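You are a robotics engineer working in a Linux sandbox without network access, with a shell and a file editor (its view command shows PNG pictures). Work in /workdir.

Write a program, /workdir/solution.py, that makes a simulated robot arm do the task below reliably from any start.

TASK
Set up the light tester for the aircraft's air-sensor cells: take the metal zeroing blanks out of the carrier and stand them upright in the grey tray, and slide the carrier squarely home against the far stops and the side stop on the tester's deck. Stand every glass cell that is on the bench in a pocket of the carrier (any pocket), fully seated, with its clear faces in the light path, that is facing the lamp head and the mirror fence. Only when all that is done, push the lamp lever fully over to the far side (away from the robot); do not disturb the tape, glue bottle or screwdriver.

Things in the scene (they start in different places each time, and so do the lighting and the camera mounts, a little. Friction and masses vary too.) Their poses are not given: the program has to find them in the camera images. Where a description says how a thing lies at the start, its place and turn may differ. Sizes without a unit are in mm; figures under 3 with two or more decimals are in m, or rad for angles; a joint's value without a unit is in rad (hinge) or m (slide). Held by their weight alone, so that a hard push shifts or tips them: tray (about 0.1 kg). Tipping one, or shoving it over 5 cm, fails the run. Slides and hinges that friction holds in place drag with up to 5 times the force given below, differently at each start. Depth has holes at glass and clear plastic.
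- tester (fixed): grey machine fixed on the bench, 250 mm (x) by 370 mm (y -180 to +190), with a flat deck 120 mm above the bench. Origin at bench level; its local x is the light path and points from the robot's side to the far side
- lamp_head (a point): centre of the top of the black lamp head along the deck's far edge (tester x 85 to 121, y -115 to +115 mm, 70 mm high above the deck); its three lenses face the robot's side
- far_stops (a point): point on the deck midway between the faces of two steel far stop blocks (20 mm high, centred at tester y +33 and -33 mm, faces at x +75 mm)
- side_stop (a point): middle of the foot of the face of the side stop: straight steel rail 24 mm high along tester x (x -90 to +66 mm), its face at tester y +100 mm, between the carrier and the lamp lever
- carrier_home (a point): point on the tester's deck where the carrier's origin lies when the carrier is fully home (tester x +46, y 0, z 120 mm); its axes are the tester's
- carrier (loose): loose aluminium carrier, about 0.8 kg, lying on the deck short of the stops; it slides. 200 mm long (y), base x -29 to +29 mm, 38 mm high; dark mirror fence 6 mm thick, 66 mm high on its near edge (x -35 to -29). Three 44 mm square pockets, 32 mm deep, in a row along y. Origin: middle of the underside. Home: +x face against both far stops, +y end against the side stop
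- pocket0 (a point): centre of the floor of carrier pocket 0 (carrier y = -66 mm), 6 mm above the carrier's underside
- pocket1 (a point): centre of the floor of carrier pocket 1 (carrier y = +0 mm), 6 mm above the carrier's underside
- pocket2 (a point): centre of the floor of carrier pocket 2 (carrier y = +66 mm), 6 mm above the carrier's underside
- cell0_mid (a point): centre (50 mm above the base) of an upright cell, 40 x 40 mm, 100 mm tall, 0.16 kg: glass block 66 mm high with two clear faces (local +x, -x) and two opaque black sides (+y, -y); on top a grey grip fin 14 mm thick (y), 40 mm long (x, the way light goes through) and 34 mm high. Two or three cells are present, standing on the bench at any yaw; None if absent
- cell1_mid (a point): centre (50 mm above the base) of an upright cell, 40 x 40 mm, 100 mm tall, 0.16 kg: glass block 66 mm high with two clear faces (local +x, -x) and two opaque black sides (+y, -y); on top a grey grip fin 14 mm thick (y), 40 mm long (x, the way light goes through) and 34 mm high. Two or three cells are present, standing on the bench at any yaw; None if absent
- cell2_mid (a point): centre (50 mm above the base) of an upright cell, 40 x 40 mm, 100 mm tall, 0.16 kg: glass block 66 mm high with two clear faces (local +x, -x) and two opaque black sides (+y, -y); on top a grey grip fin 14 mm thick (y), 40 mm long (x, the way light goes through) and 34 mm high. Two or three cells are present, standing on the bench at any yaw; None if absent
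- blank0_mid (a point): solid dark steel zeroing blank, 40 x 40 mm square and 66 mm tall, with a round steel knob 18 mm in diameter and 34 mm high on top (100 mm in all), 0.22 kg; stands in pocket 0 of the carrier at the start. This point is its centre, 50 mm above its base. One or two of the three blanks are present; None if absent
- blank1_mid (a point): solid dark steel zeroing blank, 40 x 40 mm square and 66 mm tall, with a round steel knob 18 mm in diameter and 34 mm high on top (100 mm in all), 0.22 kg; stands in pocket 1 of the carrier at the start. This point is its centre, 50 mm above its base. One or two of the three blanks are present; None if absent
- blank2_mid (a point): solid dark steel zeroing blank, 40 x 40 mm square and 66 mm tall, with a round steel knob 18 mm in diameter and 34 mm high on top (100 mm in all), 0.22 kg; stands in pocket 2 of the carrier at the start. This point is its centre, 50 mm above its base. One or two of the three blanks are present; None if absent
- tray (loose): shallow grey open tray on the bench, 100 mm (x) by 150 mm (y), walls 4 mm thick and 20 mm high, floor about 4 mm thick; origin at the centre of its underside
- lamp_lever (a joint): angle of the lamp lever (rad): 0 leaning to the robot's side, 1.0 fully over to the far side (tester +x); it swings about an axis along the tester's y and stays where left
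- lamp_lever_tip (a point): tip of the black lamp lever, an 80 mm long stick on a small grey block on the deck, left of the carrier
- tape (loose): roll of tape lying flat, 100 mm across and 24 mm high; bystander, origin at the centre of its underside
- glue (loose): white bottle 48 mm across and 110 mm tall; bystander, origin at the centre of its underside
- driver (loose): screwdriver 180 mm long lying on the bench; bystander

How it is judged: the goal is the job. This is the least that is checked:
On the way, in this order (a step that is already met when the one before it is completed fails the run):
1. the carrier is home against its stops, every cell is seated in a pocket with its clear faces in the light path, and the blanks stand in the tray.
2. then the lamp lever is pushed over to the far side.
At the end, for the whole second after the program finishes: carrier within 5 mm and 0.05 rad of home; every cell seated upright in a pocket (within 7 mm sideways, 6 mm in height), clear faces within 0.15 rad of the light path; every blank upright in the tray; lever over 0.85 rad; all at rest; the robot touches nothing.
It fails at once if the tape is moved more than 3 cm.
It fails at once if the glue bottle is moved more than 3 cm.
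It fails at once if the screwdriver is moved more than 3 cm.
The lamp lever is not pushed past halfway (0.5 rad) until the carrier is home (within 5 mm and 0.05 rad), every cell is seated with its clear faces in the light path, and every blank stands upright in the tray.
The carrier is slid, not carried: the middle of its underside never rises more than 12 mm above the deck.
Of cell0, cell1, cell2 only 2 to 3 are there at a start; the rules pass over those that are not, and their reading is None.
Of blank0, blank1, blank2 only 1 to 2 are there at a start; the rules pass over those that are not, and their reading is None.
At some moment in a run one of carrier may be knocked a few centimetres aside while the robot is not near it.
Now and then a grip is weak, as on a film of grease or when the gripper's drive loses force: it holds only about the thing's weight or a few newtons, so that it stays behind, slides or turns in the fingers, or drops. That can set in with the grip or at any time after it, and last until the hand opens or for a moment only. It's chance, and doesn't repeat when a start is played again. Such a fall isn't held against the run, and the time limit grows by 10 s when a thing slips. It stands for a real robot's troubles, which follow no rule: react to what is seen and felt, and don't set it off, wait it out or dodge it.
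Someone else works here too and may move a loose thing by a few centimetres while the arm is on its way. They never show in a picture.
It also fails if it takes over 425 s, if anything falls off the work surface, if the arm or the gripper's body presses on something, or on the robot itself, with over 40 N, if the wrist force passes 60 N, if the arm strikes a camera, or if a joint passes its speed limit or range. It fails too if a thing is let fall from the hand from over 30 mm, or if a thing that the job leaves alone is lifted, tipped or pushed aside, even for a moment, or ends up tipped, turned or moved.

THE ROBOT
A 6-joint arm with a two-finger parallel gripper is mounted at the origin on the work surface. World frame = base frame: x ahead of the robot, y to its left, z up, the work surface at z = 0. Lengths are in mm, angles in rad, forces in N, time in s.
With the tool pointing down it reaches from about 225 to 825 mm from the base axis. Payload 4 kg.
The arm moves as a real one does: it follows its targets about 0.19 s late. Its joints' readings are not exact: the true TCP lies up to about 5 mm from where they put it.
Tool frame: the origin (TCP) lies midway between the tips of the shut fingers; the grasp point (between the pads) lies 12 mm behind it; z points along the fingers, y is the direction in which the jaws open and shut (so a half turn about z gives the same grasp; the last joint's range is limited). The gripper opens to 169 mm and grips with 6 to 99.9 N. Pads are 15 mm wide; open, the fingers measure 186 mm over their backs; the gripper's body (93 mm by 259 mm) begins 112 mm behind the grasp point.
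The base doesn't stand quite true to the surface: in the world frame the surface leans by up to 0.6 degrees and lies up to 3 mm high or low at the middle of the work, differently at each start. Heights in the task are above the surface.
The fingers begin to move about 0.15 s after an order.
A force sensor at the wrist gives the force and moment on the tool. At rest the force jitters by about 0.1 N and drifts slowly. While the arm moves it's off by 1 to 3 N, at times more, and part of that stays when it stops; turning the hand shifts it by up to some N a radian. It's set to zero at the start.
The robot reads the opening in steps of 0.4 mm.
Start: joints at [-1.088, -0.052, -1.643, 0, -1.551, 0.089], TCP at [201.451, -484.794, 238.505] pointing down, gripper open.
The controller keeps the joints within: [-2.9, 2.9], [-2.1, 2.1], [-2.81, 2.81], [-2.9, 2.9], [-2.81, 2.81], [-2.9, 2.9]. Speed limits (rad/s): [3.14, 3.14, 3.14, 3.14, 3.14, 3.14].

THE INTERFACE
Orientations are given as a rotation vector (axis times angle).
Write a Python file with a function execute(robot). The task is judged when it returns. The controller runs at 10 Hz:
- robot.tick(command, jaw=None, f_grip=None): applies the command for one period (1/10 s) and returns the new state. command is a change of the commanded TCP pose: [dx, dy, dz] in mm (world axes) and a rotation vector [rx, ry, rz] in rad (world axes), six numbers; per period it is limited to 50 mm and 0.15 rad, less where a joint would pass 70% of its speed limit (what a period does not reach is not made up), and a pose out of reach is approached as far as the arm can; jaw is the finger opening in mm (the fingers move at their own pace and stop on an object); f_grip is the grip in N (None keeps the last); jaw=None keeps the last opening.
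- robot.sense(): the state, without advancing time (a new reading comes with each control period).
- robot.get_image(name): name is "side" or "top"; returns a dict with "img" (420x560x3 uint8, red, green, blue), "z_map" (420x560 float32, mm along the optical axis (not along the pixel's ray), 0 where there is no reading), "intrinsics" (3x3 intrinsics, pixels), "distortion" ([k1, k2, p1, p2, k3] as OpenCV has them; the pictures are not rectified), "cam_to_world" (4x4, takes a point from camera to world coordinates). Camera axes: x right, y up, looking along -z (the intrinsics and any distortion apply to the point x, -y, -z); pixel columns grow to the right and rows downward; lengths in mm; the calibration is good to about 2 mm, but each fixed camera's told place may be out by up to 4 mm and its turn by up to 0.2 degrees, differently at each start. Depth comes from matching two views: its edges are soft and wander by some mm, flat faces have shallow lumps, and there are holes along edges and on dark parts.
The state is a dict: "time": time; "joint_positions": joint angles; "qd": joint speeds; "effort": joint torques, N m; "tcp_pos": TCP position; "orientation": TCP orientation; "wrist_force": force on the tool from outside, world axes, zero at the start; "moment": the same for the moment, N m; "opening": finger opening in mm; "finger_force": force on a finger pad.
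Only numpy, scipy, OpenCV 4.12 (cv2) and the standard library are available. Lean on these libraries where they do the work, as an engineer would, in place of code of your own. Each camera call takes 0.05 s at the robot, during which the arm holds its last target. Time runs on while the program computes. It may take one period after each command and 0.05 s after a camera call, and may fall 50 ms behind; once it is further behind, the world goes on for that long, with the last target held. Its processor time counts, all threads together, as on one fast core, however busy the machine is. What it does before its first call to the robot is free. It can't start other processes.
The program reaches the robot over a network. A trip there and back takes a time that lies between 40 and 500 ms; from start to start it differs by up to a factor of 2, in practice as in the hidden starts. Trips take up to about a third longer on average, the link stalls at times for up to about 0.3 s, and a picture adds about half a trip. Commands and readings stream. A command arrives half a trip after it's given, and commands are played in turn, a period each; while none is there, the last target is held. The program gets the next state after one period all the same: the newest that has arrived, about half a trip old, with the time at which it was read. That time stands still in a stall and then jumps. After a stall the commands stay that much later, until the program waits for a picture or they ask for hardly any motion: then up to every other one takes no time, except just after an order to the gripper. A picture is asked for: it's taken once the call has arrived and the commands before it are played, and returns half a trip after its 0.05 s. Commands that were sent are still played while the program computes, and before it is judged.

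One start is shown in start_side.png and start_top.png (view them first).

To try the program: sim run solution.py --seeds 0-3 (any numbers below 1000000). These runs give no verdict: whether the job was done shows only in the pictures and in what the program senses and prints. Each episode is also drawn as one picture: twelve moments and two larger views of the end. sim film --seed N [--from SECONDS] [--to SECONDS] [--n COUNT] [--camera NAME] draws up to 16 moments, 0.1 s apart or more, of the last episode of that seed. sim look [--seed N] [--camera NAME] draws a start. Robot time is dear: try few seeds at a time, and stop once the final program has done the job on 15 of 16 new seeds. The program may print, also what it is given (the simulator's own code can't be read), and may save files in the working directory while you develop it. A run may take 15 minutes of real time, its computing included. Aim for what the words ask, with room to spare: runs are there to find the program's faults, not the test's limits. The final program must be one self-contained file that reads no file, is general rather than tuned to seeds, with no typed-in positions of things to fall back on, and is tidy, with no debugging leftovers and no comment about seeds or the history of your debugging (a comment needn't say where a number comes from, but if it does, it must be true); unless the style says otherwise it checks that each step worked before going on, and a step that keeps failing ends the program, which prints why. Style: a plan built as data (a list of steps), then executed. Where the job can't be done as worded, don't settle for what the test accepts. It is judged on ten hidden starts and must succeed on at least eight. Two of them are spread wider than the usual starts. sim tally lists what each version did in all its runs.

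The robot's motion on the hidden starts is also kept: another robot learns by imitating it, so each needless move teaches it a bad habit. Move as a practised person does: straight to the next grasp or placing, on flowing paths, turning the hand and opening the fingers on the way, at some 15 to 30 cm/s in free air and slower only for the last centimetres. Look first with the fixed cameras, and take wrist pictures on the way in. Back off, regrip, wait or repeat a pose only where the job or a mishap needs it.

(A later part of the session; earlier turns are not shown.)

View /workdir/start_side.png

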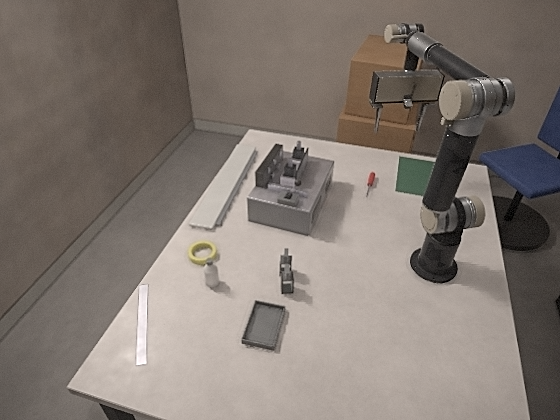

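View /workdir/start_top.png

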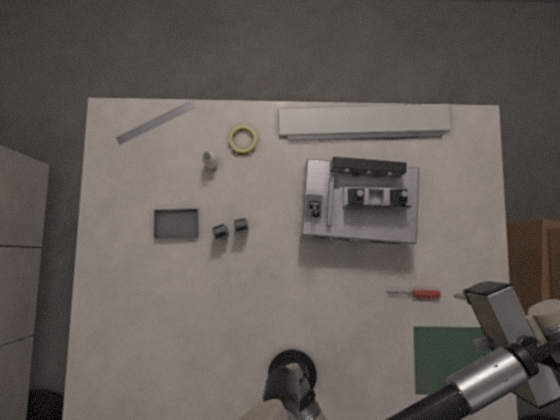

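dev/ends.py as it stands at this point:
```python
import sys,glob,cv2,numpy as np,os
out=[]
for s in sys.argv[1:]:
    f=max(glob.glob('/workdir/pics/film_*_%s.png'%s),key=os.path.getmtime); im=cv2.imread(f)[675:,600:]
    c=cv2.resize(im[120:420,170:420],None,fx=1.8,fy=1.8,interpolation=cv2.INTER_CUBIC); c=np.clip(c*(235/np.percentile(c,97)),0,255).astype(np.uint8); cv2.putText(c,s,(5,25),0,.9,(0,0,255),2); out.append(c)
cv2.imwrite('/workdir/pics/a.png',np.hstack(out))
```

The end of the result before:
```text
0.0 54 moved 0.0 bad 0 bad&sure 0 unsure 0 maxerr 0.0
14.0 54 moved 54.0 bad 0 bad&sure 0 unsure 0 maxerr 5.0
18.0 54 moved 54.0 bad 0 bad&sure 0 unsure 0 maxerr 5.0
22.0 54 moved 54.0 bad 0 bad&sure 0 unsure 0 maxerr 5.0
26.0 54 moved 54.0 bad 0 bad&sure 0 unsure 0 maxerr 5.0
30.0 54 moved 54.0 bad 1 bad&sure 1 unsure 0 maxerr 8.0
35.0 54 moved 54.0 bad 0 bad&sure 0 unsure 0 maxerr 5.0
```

```bash
cd /workdir; cat > dev/go.sh <<'E'
cd /workdir; sim run solution.py --seeds $1-$2 | grep -v drawn | uniq -c | cut -c7- | sed 's/peaks (.*limit)//'; python3 dev/ends.py $(seq $1 $2)
E
md5sum solution.py; sim run solution.py --seeds 203 | grep -v drawn; sh dev/go.sh 300 303
```

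View /workdir/pics/a.png

```text
783b6054df3e64aaac83a0c044b9d0f8  solution.py
seed 203: ran (74.18 s, 1.65 s of it while the program computed)
  peaks (forces smoothed over 0.04 s; joint_speed as a share of its limit): {'wrist_N': 24.79, 'joint_speed': 0.48}; upsets: ['carrier knocked at 25.6 s', 'cell0 was moved 23 mm at 30.1 s']
  printed:
      1.1 s: slide the carrier home
     11.3 s: stand the blank 1 in the tray
    mishap: it slipped out of the fingers
     15.8 s: get clear and look again
     17.4 s: stand the blank 1 in the tray
     28.5 s: seat the cell 1
    the cell 0 has been moved by 26 mm
     41.5 s: stand the blank 2 in the tray
     51.0 s: seat the cell 0
    the cell 0 has been moved by 7 mm
     65.7 s: inspect the set-up
     68.3 s: push the lamp lever over
    the lever stands at 1.00 rad
    done
1 run
1 seed 300: ran (54.9 s, 1.32 s of it while the program computed)
1   : {'wrist_N': 24.9, 'joint_speed': 0.29}; upsets: ['cell1 was moved 15 mm at 16.9 s']
1   printed:
1       0.9 s: slide the carrier home
1      11.3 s: stand the blank 1 in the tray
1      20.0 s: seat the cell 0
1     the cell 0 has been moved by 15 mm
1      33.2 s: seat the cell 1
1      46.7 s: inspect the set-up
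1      49.2 s: push the lamp lever over
1     the lever stands at 1.05 rad
1     done
1 seed 301: ran (73.57 s, 1.45 s of it while the program computed)
1   : {'wrist_N': 23.33, 'joint_speed': 0.47}; upsets: ['cell0 was moved 23 mm at 17.2 s']
1   printed:
1       1.1 s: slide the carrier home
1      11.3 s: stand the blank 0 in the tray
1     the cell 2 has been moved by 23 mm
1      20.3 s: seat the cell 1
1      32.3 s: stand the blank 2 in the tray
1      40.6 s: seat the cell 2
1      52.4 s: seat the cell 0
1      65.2 s: inspect the set-up
1      67.9 s: push the lamp lever over
1     the lever stands at 1.00 rad
1     done
1 seed 302: ran (72.52 s, 1.52 s of it while the program computed)
1   : {'wrist_N': 22.98, 'joint_speed': 0.43}; upsets: ['cell0 was moved 35 mm at 16.6 s']
1   printed:
1       0.9 s: slide the carrier home
1      10.9 s: stand the blank 1 in the tray
1     the cell 1 has been moved by 34 mm
1      19.8 s: seat the cell 1
1     mishap: it slipped out of the fingers
1      24.5 s: get clear and look again
1      26.0 s: seat the cell 1
1      37.6 s: stand the blank 2 in the tray
1     mishap: it slipped out of the fingers
1      41.4 s: get clear and look again
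1      42.9 s: stand the blank 2 in the tray
1      52.7 s: seat the cell 0
1      64.6 s: inspect the set-up
1      66.9 s: push the lamp lever over
1     the lever stands at 0.90 rad
1     done
1 seed 303: ran (67.58 s, 1.52 s of it while the program computed)
1   : {'wrist_N': 25.99, 'joint_speed': 0.35}; upsets: ['carrier knocked at 60.7 s']
1   printed:
1       1.0 s: slide the carrier home
1      11.0 s: stand the blank 0 in the tray
1     mishap: it slipped out of the fingers
1      15.2 s: get clear and look again
1      16.6 s: stand the blank 0 in the tray
1      26.7 s: seat the cell 1
1      38.6 s: stand the blank 2 in the tray
1      47.4 s: seat the cell 0
1      59.5 s: inspect the set-up
1      62.0 s: push the lamp lever over
1     the lever stands at 1.00 rad
1     done
1 4 run
```

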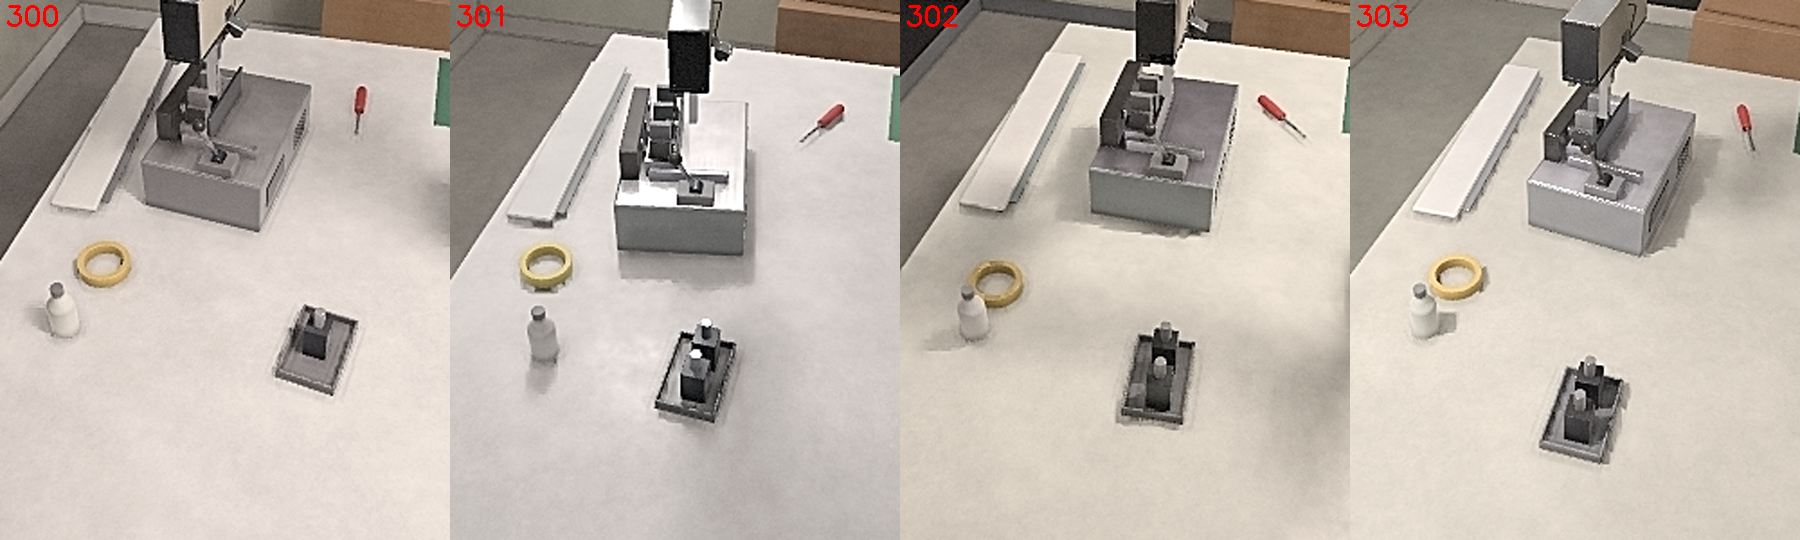

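```bash
cd /workdir; sim film --seed 303 --from 50.0 --to 62.0 --n 2 --camera top; f=$(ls -t pics/part_*_303.png | head -1); python3 - <<E
import cv2,numpy as np
im=cv2.imread('$f'); print(im.shape); h,w=im.shape[:2]
a,b=im[:,:w//2],im[:,w//2:]
s=a.shape[1]/600
c=[cv2.resize(x[int(170*s):int(300*s),int(280*s):int(470*s)],None,fx=4/s,fy=4/s,interpolation=cv2.INTER_CUBIC) for x in(a,b)]
cv2.imwrite('pics/a.png',np.clip(np.vstack(c)*1.6,0,255).astype(np.uint8))
E
```

View /workdir/pics/a.png

```text
picture: /workdir/pics/part_4_303.png
(450, 1200, 3)
```

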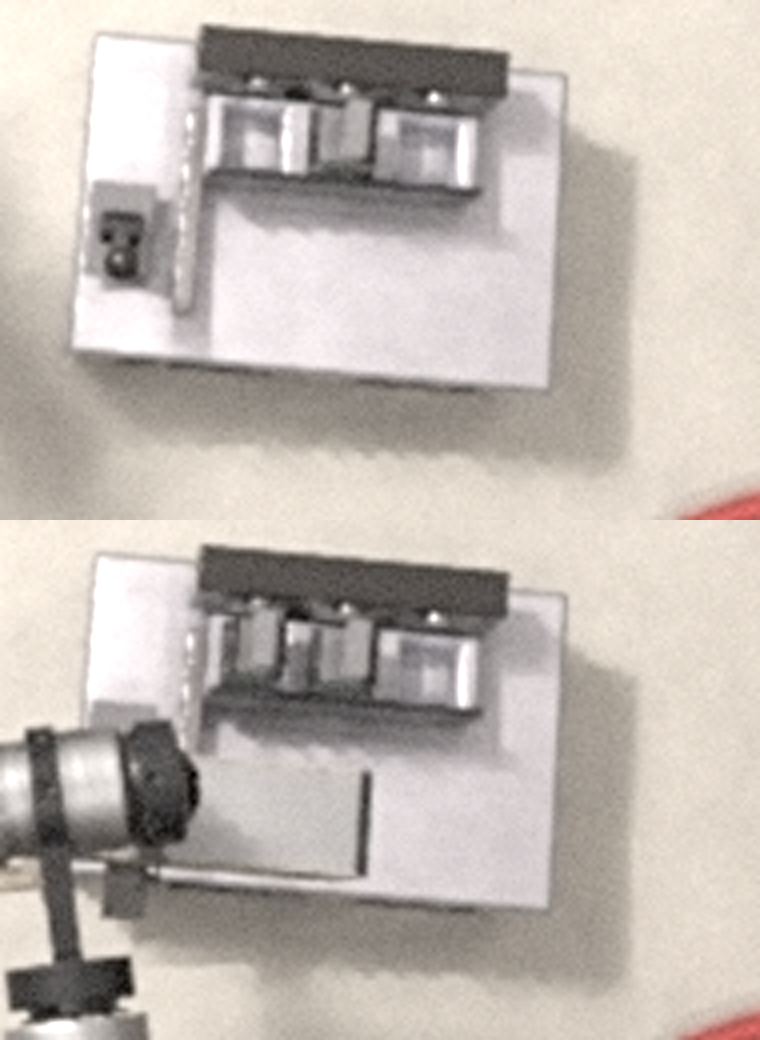

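```bash
sh /workdir/dev/go.sh 304 307
```

View /workdir/pics/a.png

```text
1 seed 304: ran (56.53 s, 1.15 s of it while the program computed)
1   : {'wrist_N': 28.65, 'joint_speed': 0.42}
1   printed:
1       1.3 s: slide the carrier home
1      12.2 s: stand the blank 2 in the tray
1      20.6 s: seat the cell 1
1      34.2 s: seat the cell 0
1      47.6 s: inspect the set-up
1      50.4 s: push the lamp lever over
1     the lever stands at 1.00 rad
1     done
1 seed 305: ran (71.99 s, 1.3 s of it while the program computed)
1   : {'wrist_N': 26.84, 'joint_speed': 0.31}; upsets: ['carrier knocked at 15.7 s', 'cell1 was moved 32 mm at 16.8 s']
1   printed:
1       0.9 s: slide the carrier home
1      11.0 s: stand the blank 0 in the tray
1      19.6 s: seat the cell 0
1     the carrier has come off its stops
1      21.7 s: slide the carrier home
1      31.2 s: stand the blank 2 in the tray
1      39.7 s: seat the cell 0
1     the cell 1 has been moved by 29 mm
1      50.9 s: seat the cell 1
1      63.9 s: inspect the set-up
1      66.2 s: push the lamp lever over
1     the lever stands at 1.00 rad
1     done
1 seed 306: ran (56.1 s, 1.13 s of it while the program computed)
1   : {'wrist_N': 27.0, 'joint_speed': 0.32}; upsets: ['cell0 was moved 31 mm at 13.3 s']
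1   printed:
1       0.9 s: slide the carrier home
1      10.7 s: stand the blank 2 in the tray
1     mishap: it slipped out of the fingers
1      15.0 s: get clear and look again
1     the cell 1 has been moved by 30 mm
1      16.5 s: seat the cell 1
1      28.6 s: stand the blank 2 in the tray
1      36.1 s: seat the cell 0
1      48.2 s: inspect the set-up
1      50.6 s: push the lamp lever over
1     the lever stands at 1.02 rad
1     done
1 seed 307: ran (83.7 s, 1.46 s of it while the program computed)
1   : {'wrist_N': 22.72, 'joint_speed': 0.44}
1   printed:
1       1.2 s: slide the carrier home
1      12.2 s: stand the blank 1 in the tray
1      21.5 s: seat the cell 1
1     the cell 1 is on the pocket's rim
1      36.1 s: stand the blank 2 in the tray
1      45.0 s: seat the cell 2
1     the cell 2 is on the pocket's rim
1      60.4 s: seat the cell 0
1     the cell 0 is on the pocket's rim
1      74.9 s: inspect the set-up
1      77.9 s: push the lamp lever over
1     the lever stands at 0.95 rad
1     done
1 4 run
```

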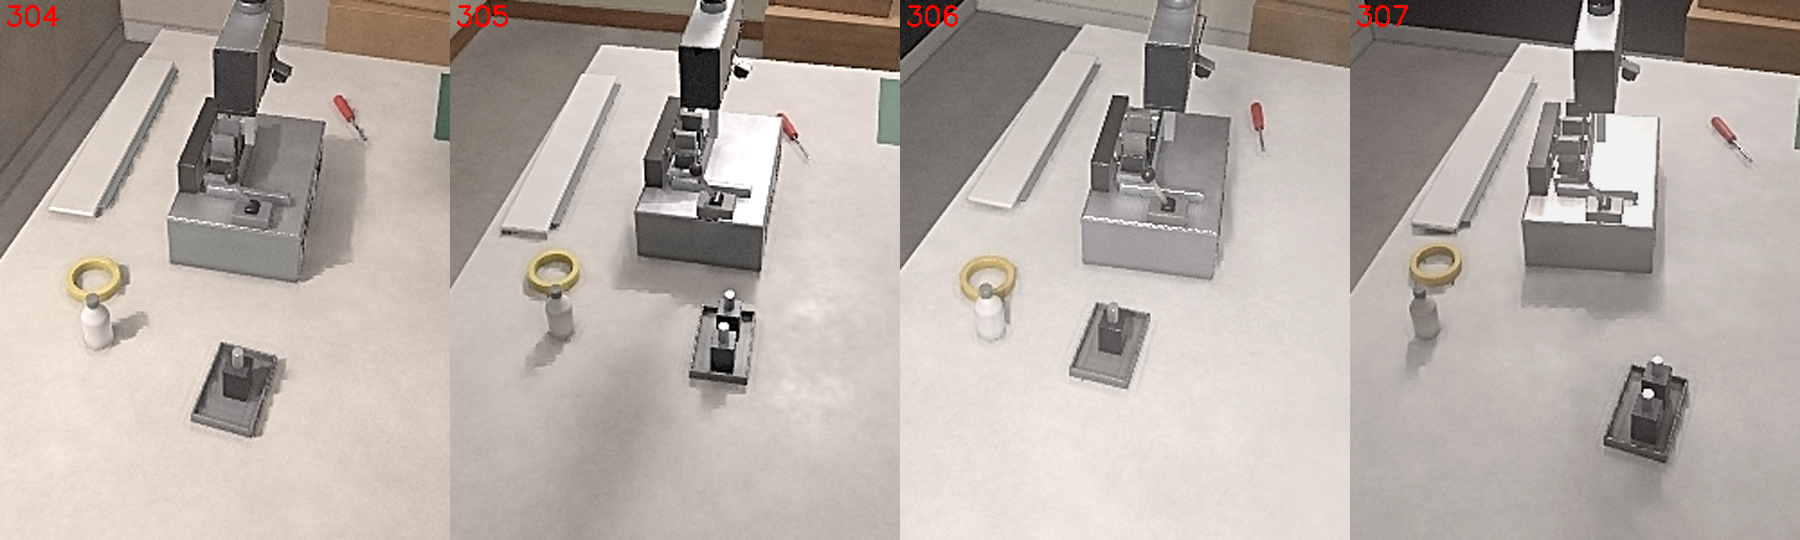

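```bash
sh /workdir/dev/go.sh 308 311
```

View /workdir/pics/a.png

```text
1 seed 308: ran (89.24 s, 1.63 s of it while the program computed)
1   : {'wrist_N': 25.08, 'joint_speed': 0.43}; upsets: ['carrier knocked at 16.8 s', 'cell0 was moved 21 mm at 18.0 s']
1   printed:
1       1.2 s: slide the carrier home
1      12.2 s: stand the blank 1 in the tray
1     the cell 1 has been moved by 22 mm
1     the carrier has been moved by 53 mm
1      21.9 s: slide the carrier home
1      33.3 s: seat the cell 1
1     mishap: it slipped out of the fingers
1      39.6 s: get clear and look again
1      41.2 s: seat the cell 1
1      53.4 s: seat the cell 2
1      66.7 s: seat the cell 0
1      80.3 s: inspect the set-up
1      83.3 s: push the lamp lever over
1     the lever stands at 1.02 rad
1     done
1 seed 309: ran (104.88 s, 1.32 s of it while the program computed)
1   : {'wrist_N': 24.03, 'joint_speed': 0.38}; upsets: ['carrier knocked at 17.7 s']
1   printed:
1       1.2 s: slide the carrier home
1      10.9 s: stand the blank 1 in the tray
1     the carrier has been moved by 48 mm
1      20.8 s: slide the carrier home
1      33.0 s: seat the cell 0
1      48.0 s: seat the cell 1
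1      61.7 s: seat the cell 2
8     the cell 2 is on the pocket's rim
1     the cell 2: it would not go into the pocket
1      96.2 s: inspect the set-up
1      99.0 s: push the lamp lever over
1     the lever stands at 1.00 rad
1     done
1 seed 310: ran (55.15 s, 1.05 s of it while the program computed)
1   : {'wrist_N': 22.31, 'joint_speed': 0.44}
1   printed:
1       1.1 s: slide the carrier home
1      12.3 s: stand the blank 2 in the tray
1      20.7 s: seat the cell 1
1      33.4 s: seat the cell 0
1      46.7 s: inspect the set-up
1      49.4 s: push the lamp lever over
1     the lever stands at 0.97 rad
1     done
1 seed 311: ran (95.09 s, 1.56 s of it while the program computed)
1   : {'wrist_N': 24.55, 'joint_speed': 0.29}; upsets: ['carrier knocked at 49.1 s']
1   printed:
1       0.9 s: slide the carrier home
1      10.4 s: stand the blank 2 in the tray
1      19.1 s: seat the cell 1
2     the cell 1 is on the pocket's rim
1      35.1 s: seat the cell 2
1      47.7 s: seat the cell 0
1     the carrier has been moved by 41 mm
1      50.8 s: slide the carrier home
1      61.0 s: seat the cell 0
1      74.3 s: inspect the set-up
1     the carrier has been moved by 17 mm
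1      77.0 s: slide the carrier home
1      86.4 s: inspect the set-up
1      89.3 s: push the lamp lever over
1     the lever stands at 0.97 rad
1     done
1 4 run
```

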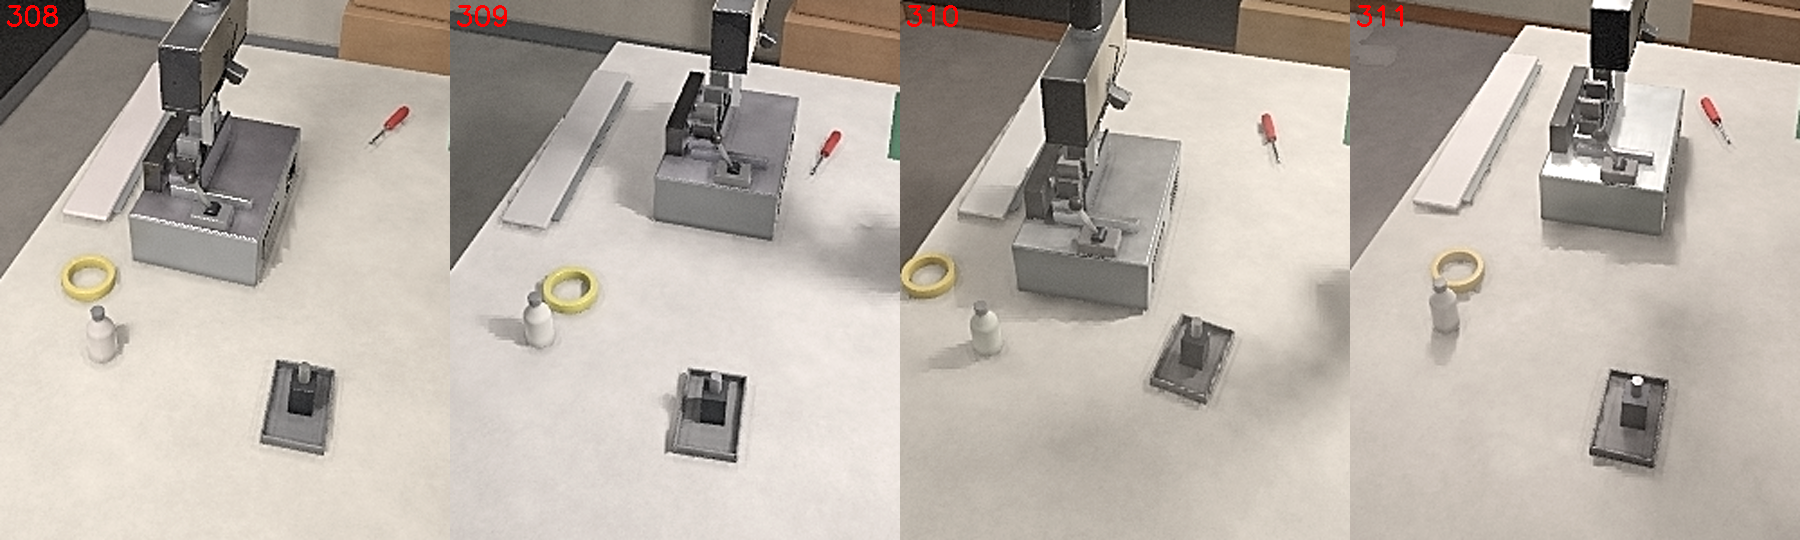

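```bash
sh /workdir/dev/go.sh 312 315; cd /workdir; sim tally | tail -5
```

View /workdir/pics/a.png

```text
1 seed 312: ran (72.01 s, 1.32 s of it while the program computed)
1   : {'wrist_N': 25.1, 'joint_speed': 0.44}; upsets: ['carrier knocked at 15.6 s', 'cell0 was moved 31 mm at 17.2 s']
1   printed:
1       1.0 s: slide the carrier home
1      11.3 s: stand the blank 2 in the tray
1     the cell 2 has been moved by 30 mm
1      20.2 s: seat the cell 0
1      32.6 s: seat the cell 2
1     the cell 2 is on the pocket's rim
1      48.5 s: seat the cell 1
1      63.4 s: inspect the set-up
1      66.3 s: push the lamp lever over
1     the lever stands at 1.05 rad
1     done
1 seed 313: ran (88.51 s, 1.46 s of it while the program computed)
1   : {'wrist_N': 24.57, 'joint_speed': 0.41}; upsets: ['cell0 was moved 16 mm at 16.9 s', 'carrier knocked at 33.6 s']
1   printed:
1       1.0 s: slide the carrier home
1      11.2 s: stand the blank 1 in the tray
1     the cell 2 has been moved by 16 mm
1      20.1 s: seat the cell 1
1      32.4 s: seat the cell 2
5     the cell 2 is on the pocket's rim
1      57.3 s: slide the carrier home
1      66.3 s: seat the cell 0
1      79.7 s: inspect the set-up
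1      82.6 s: push the lamp lever over
1     the lever stands at 0.97 rad
1     done
1 seed 314: ran (114.48 s, 2.03 s of it while the program computed)
1   : {'wrist_N': 22.65, 'joint_speed': 0.32}; upsets: ['cell0 was moved 18 mm at 17.5 s', 'carrier knocked at 32.8 s']
1   printed:
1       1.2 s: slide the carrier home
1      11.3 s: stand the blank 1 in the tray
1      20.9 s: seat the cell 0
1     the cell 0 has been moved by 16 mm
1     mishap: it slipped out of the fingers
1      27.8 s: get clear and look again
1      29.4 s: seat the cell 0
1     the carrier has been moved by 40 mm
8     the cell 0 is on the pocket's rim
1     the cell 0: it would not go into the pocket
1     mishap: it had to be stood on the bench
1      62.0 s: get clear and look again
1     the carrier has been moved by 12 mm
1      67.5 s: slide the carrier home
1      78.4 s: seat the cell 0
1      92.8 s: seat the cell 1
1     106.0 s: inspect the set-up
1     108.7 s: push the lamp lever over
1     the lever stands at 0.93 rad
1     done
1 seed 315: ran (68.73 s, 1.27 s of it while the program computed)
1   : {'wrist_N': 23.3, 'joint_speed': 0.46}; upsets: ['carrier knocked at 16.8 s']
1   printed:
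1       1.2 s: slide the carrier home
1      12.2 s: stand the blank 0 in the tray
1      21.9 s: seat the cell 0
1      34.2 s: stand the blank 1 in the tray
1      44.0 s: seat the cell 1
1     the cell 1 is on the pocket's rim
1      60.0 s: inspect the set-up
1      62.8 s: push the lamp lever over
1     the lever stands at 0.95 rad
1     done
1 4 run
version 18, solution.py: 8 runs, on seeds 100-107; peak wrist force 28 N, highest fall 0 mm, largest shift of a thing to be left alone 0 mm
version 19, dev/run.py: 2 runs, on seeds 104,107; peak wrist force 25 N, highest fall 0 mm, largest shift of a thing to be left alone 0 mm
version 20, solution.py: 4 runs, on seeds 200-203; peak wrist force 60 N, highest fall 0 mm, largest shift of a thing to be left alone 0 mm
version 21, dev/run.py: 1 runs, on seeds 203; peak wrist force 22 N, highest fall 0 mm, largest shift of a thing to be left alone 0 mm
version 22, solution.py as it stands: 17 runs, on seeds 203,300-315; peak wrist force 29 N, highest fall 6 mm, largest shift of a thing to be left alone 0 mm
```

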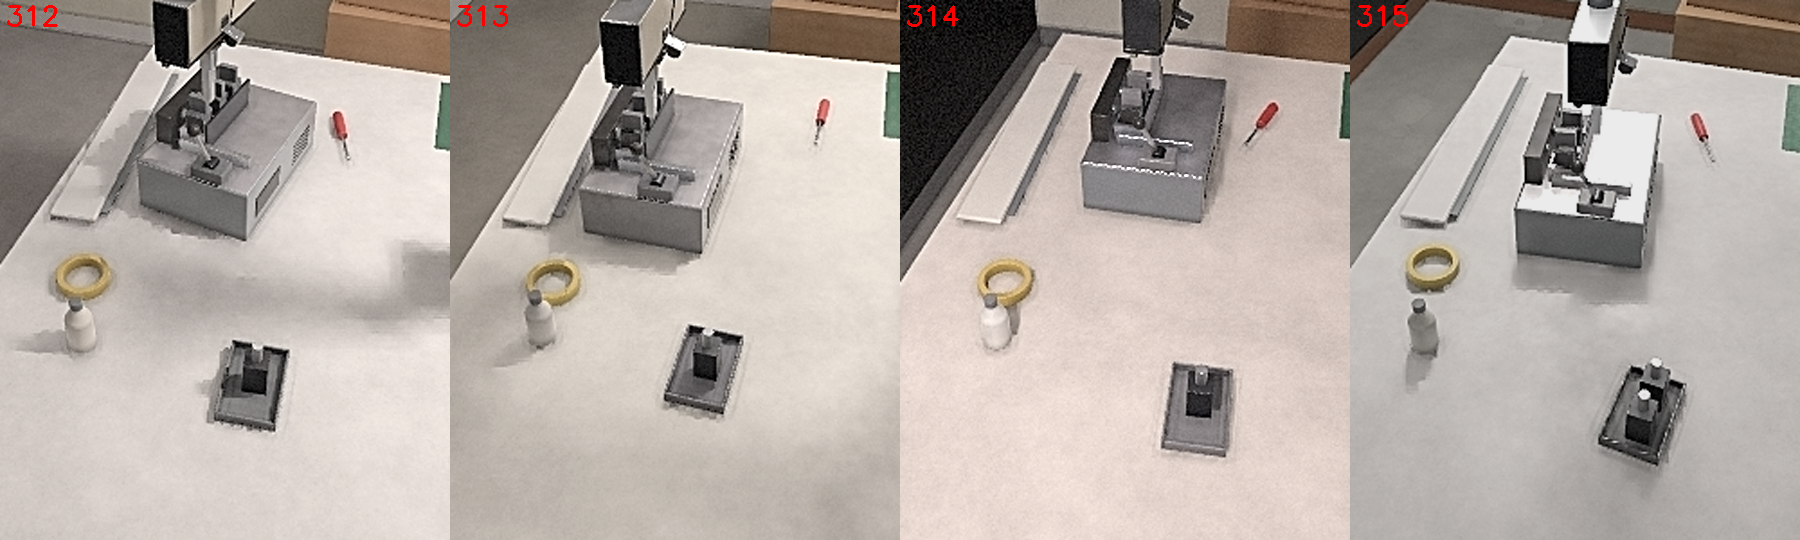

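```bash
cd /workdir; md5sum solution.py; wc -l solution.py; grep -n -i -E "seed|pickle|open\(|debug|todo" solution.py; grep -n "# " solution.py | grep -v -- "-----"; python3 - <<'E'
import ast,re,collections
src=open('solution.py').read(); w=collections.Counter(re.findall(r'[A-Za-z_]\w*',src)); N=set()
for n in ast.walk(ast.parse(src)):
    if isinstance(n,(ast.FunctionDef,ast.ClassDef)): N.add(n.name)
    if isinstance(n,ast.Name) and isinstance(n.ctx,ast.Store): N.add(n.id)
    if isinstance(n,ast.alias): N.add(n.asname or n.name)
print([n for n in N if w[n]<2])
E
```

```text
783b6054df3e64aaac83a0c044b9d0f8  solution.py
1427 solution.py
164:DEPTH_WEIGHT = .12  # of a depth sample against an edge piece
520:        # Slid lengthwise, its long edges fit as before and only the depth tells.
962:AIM_OFF = frame((-.8, -.4, 0))  # aimed dead centre, cells catch mostly on the far and left rims
973:        self.just_touched = False  # the carrier, with the hand near it ever since
1025:    # Sliding the carrier home
1080:    # Moving a cell or a blank
1257:    # The lever
1292:    # After a mishap
['execute']
```

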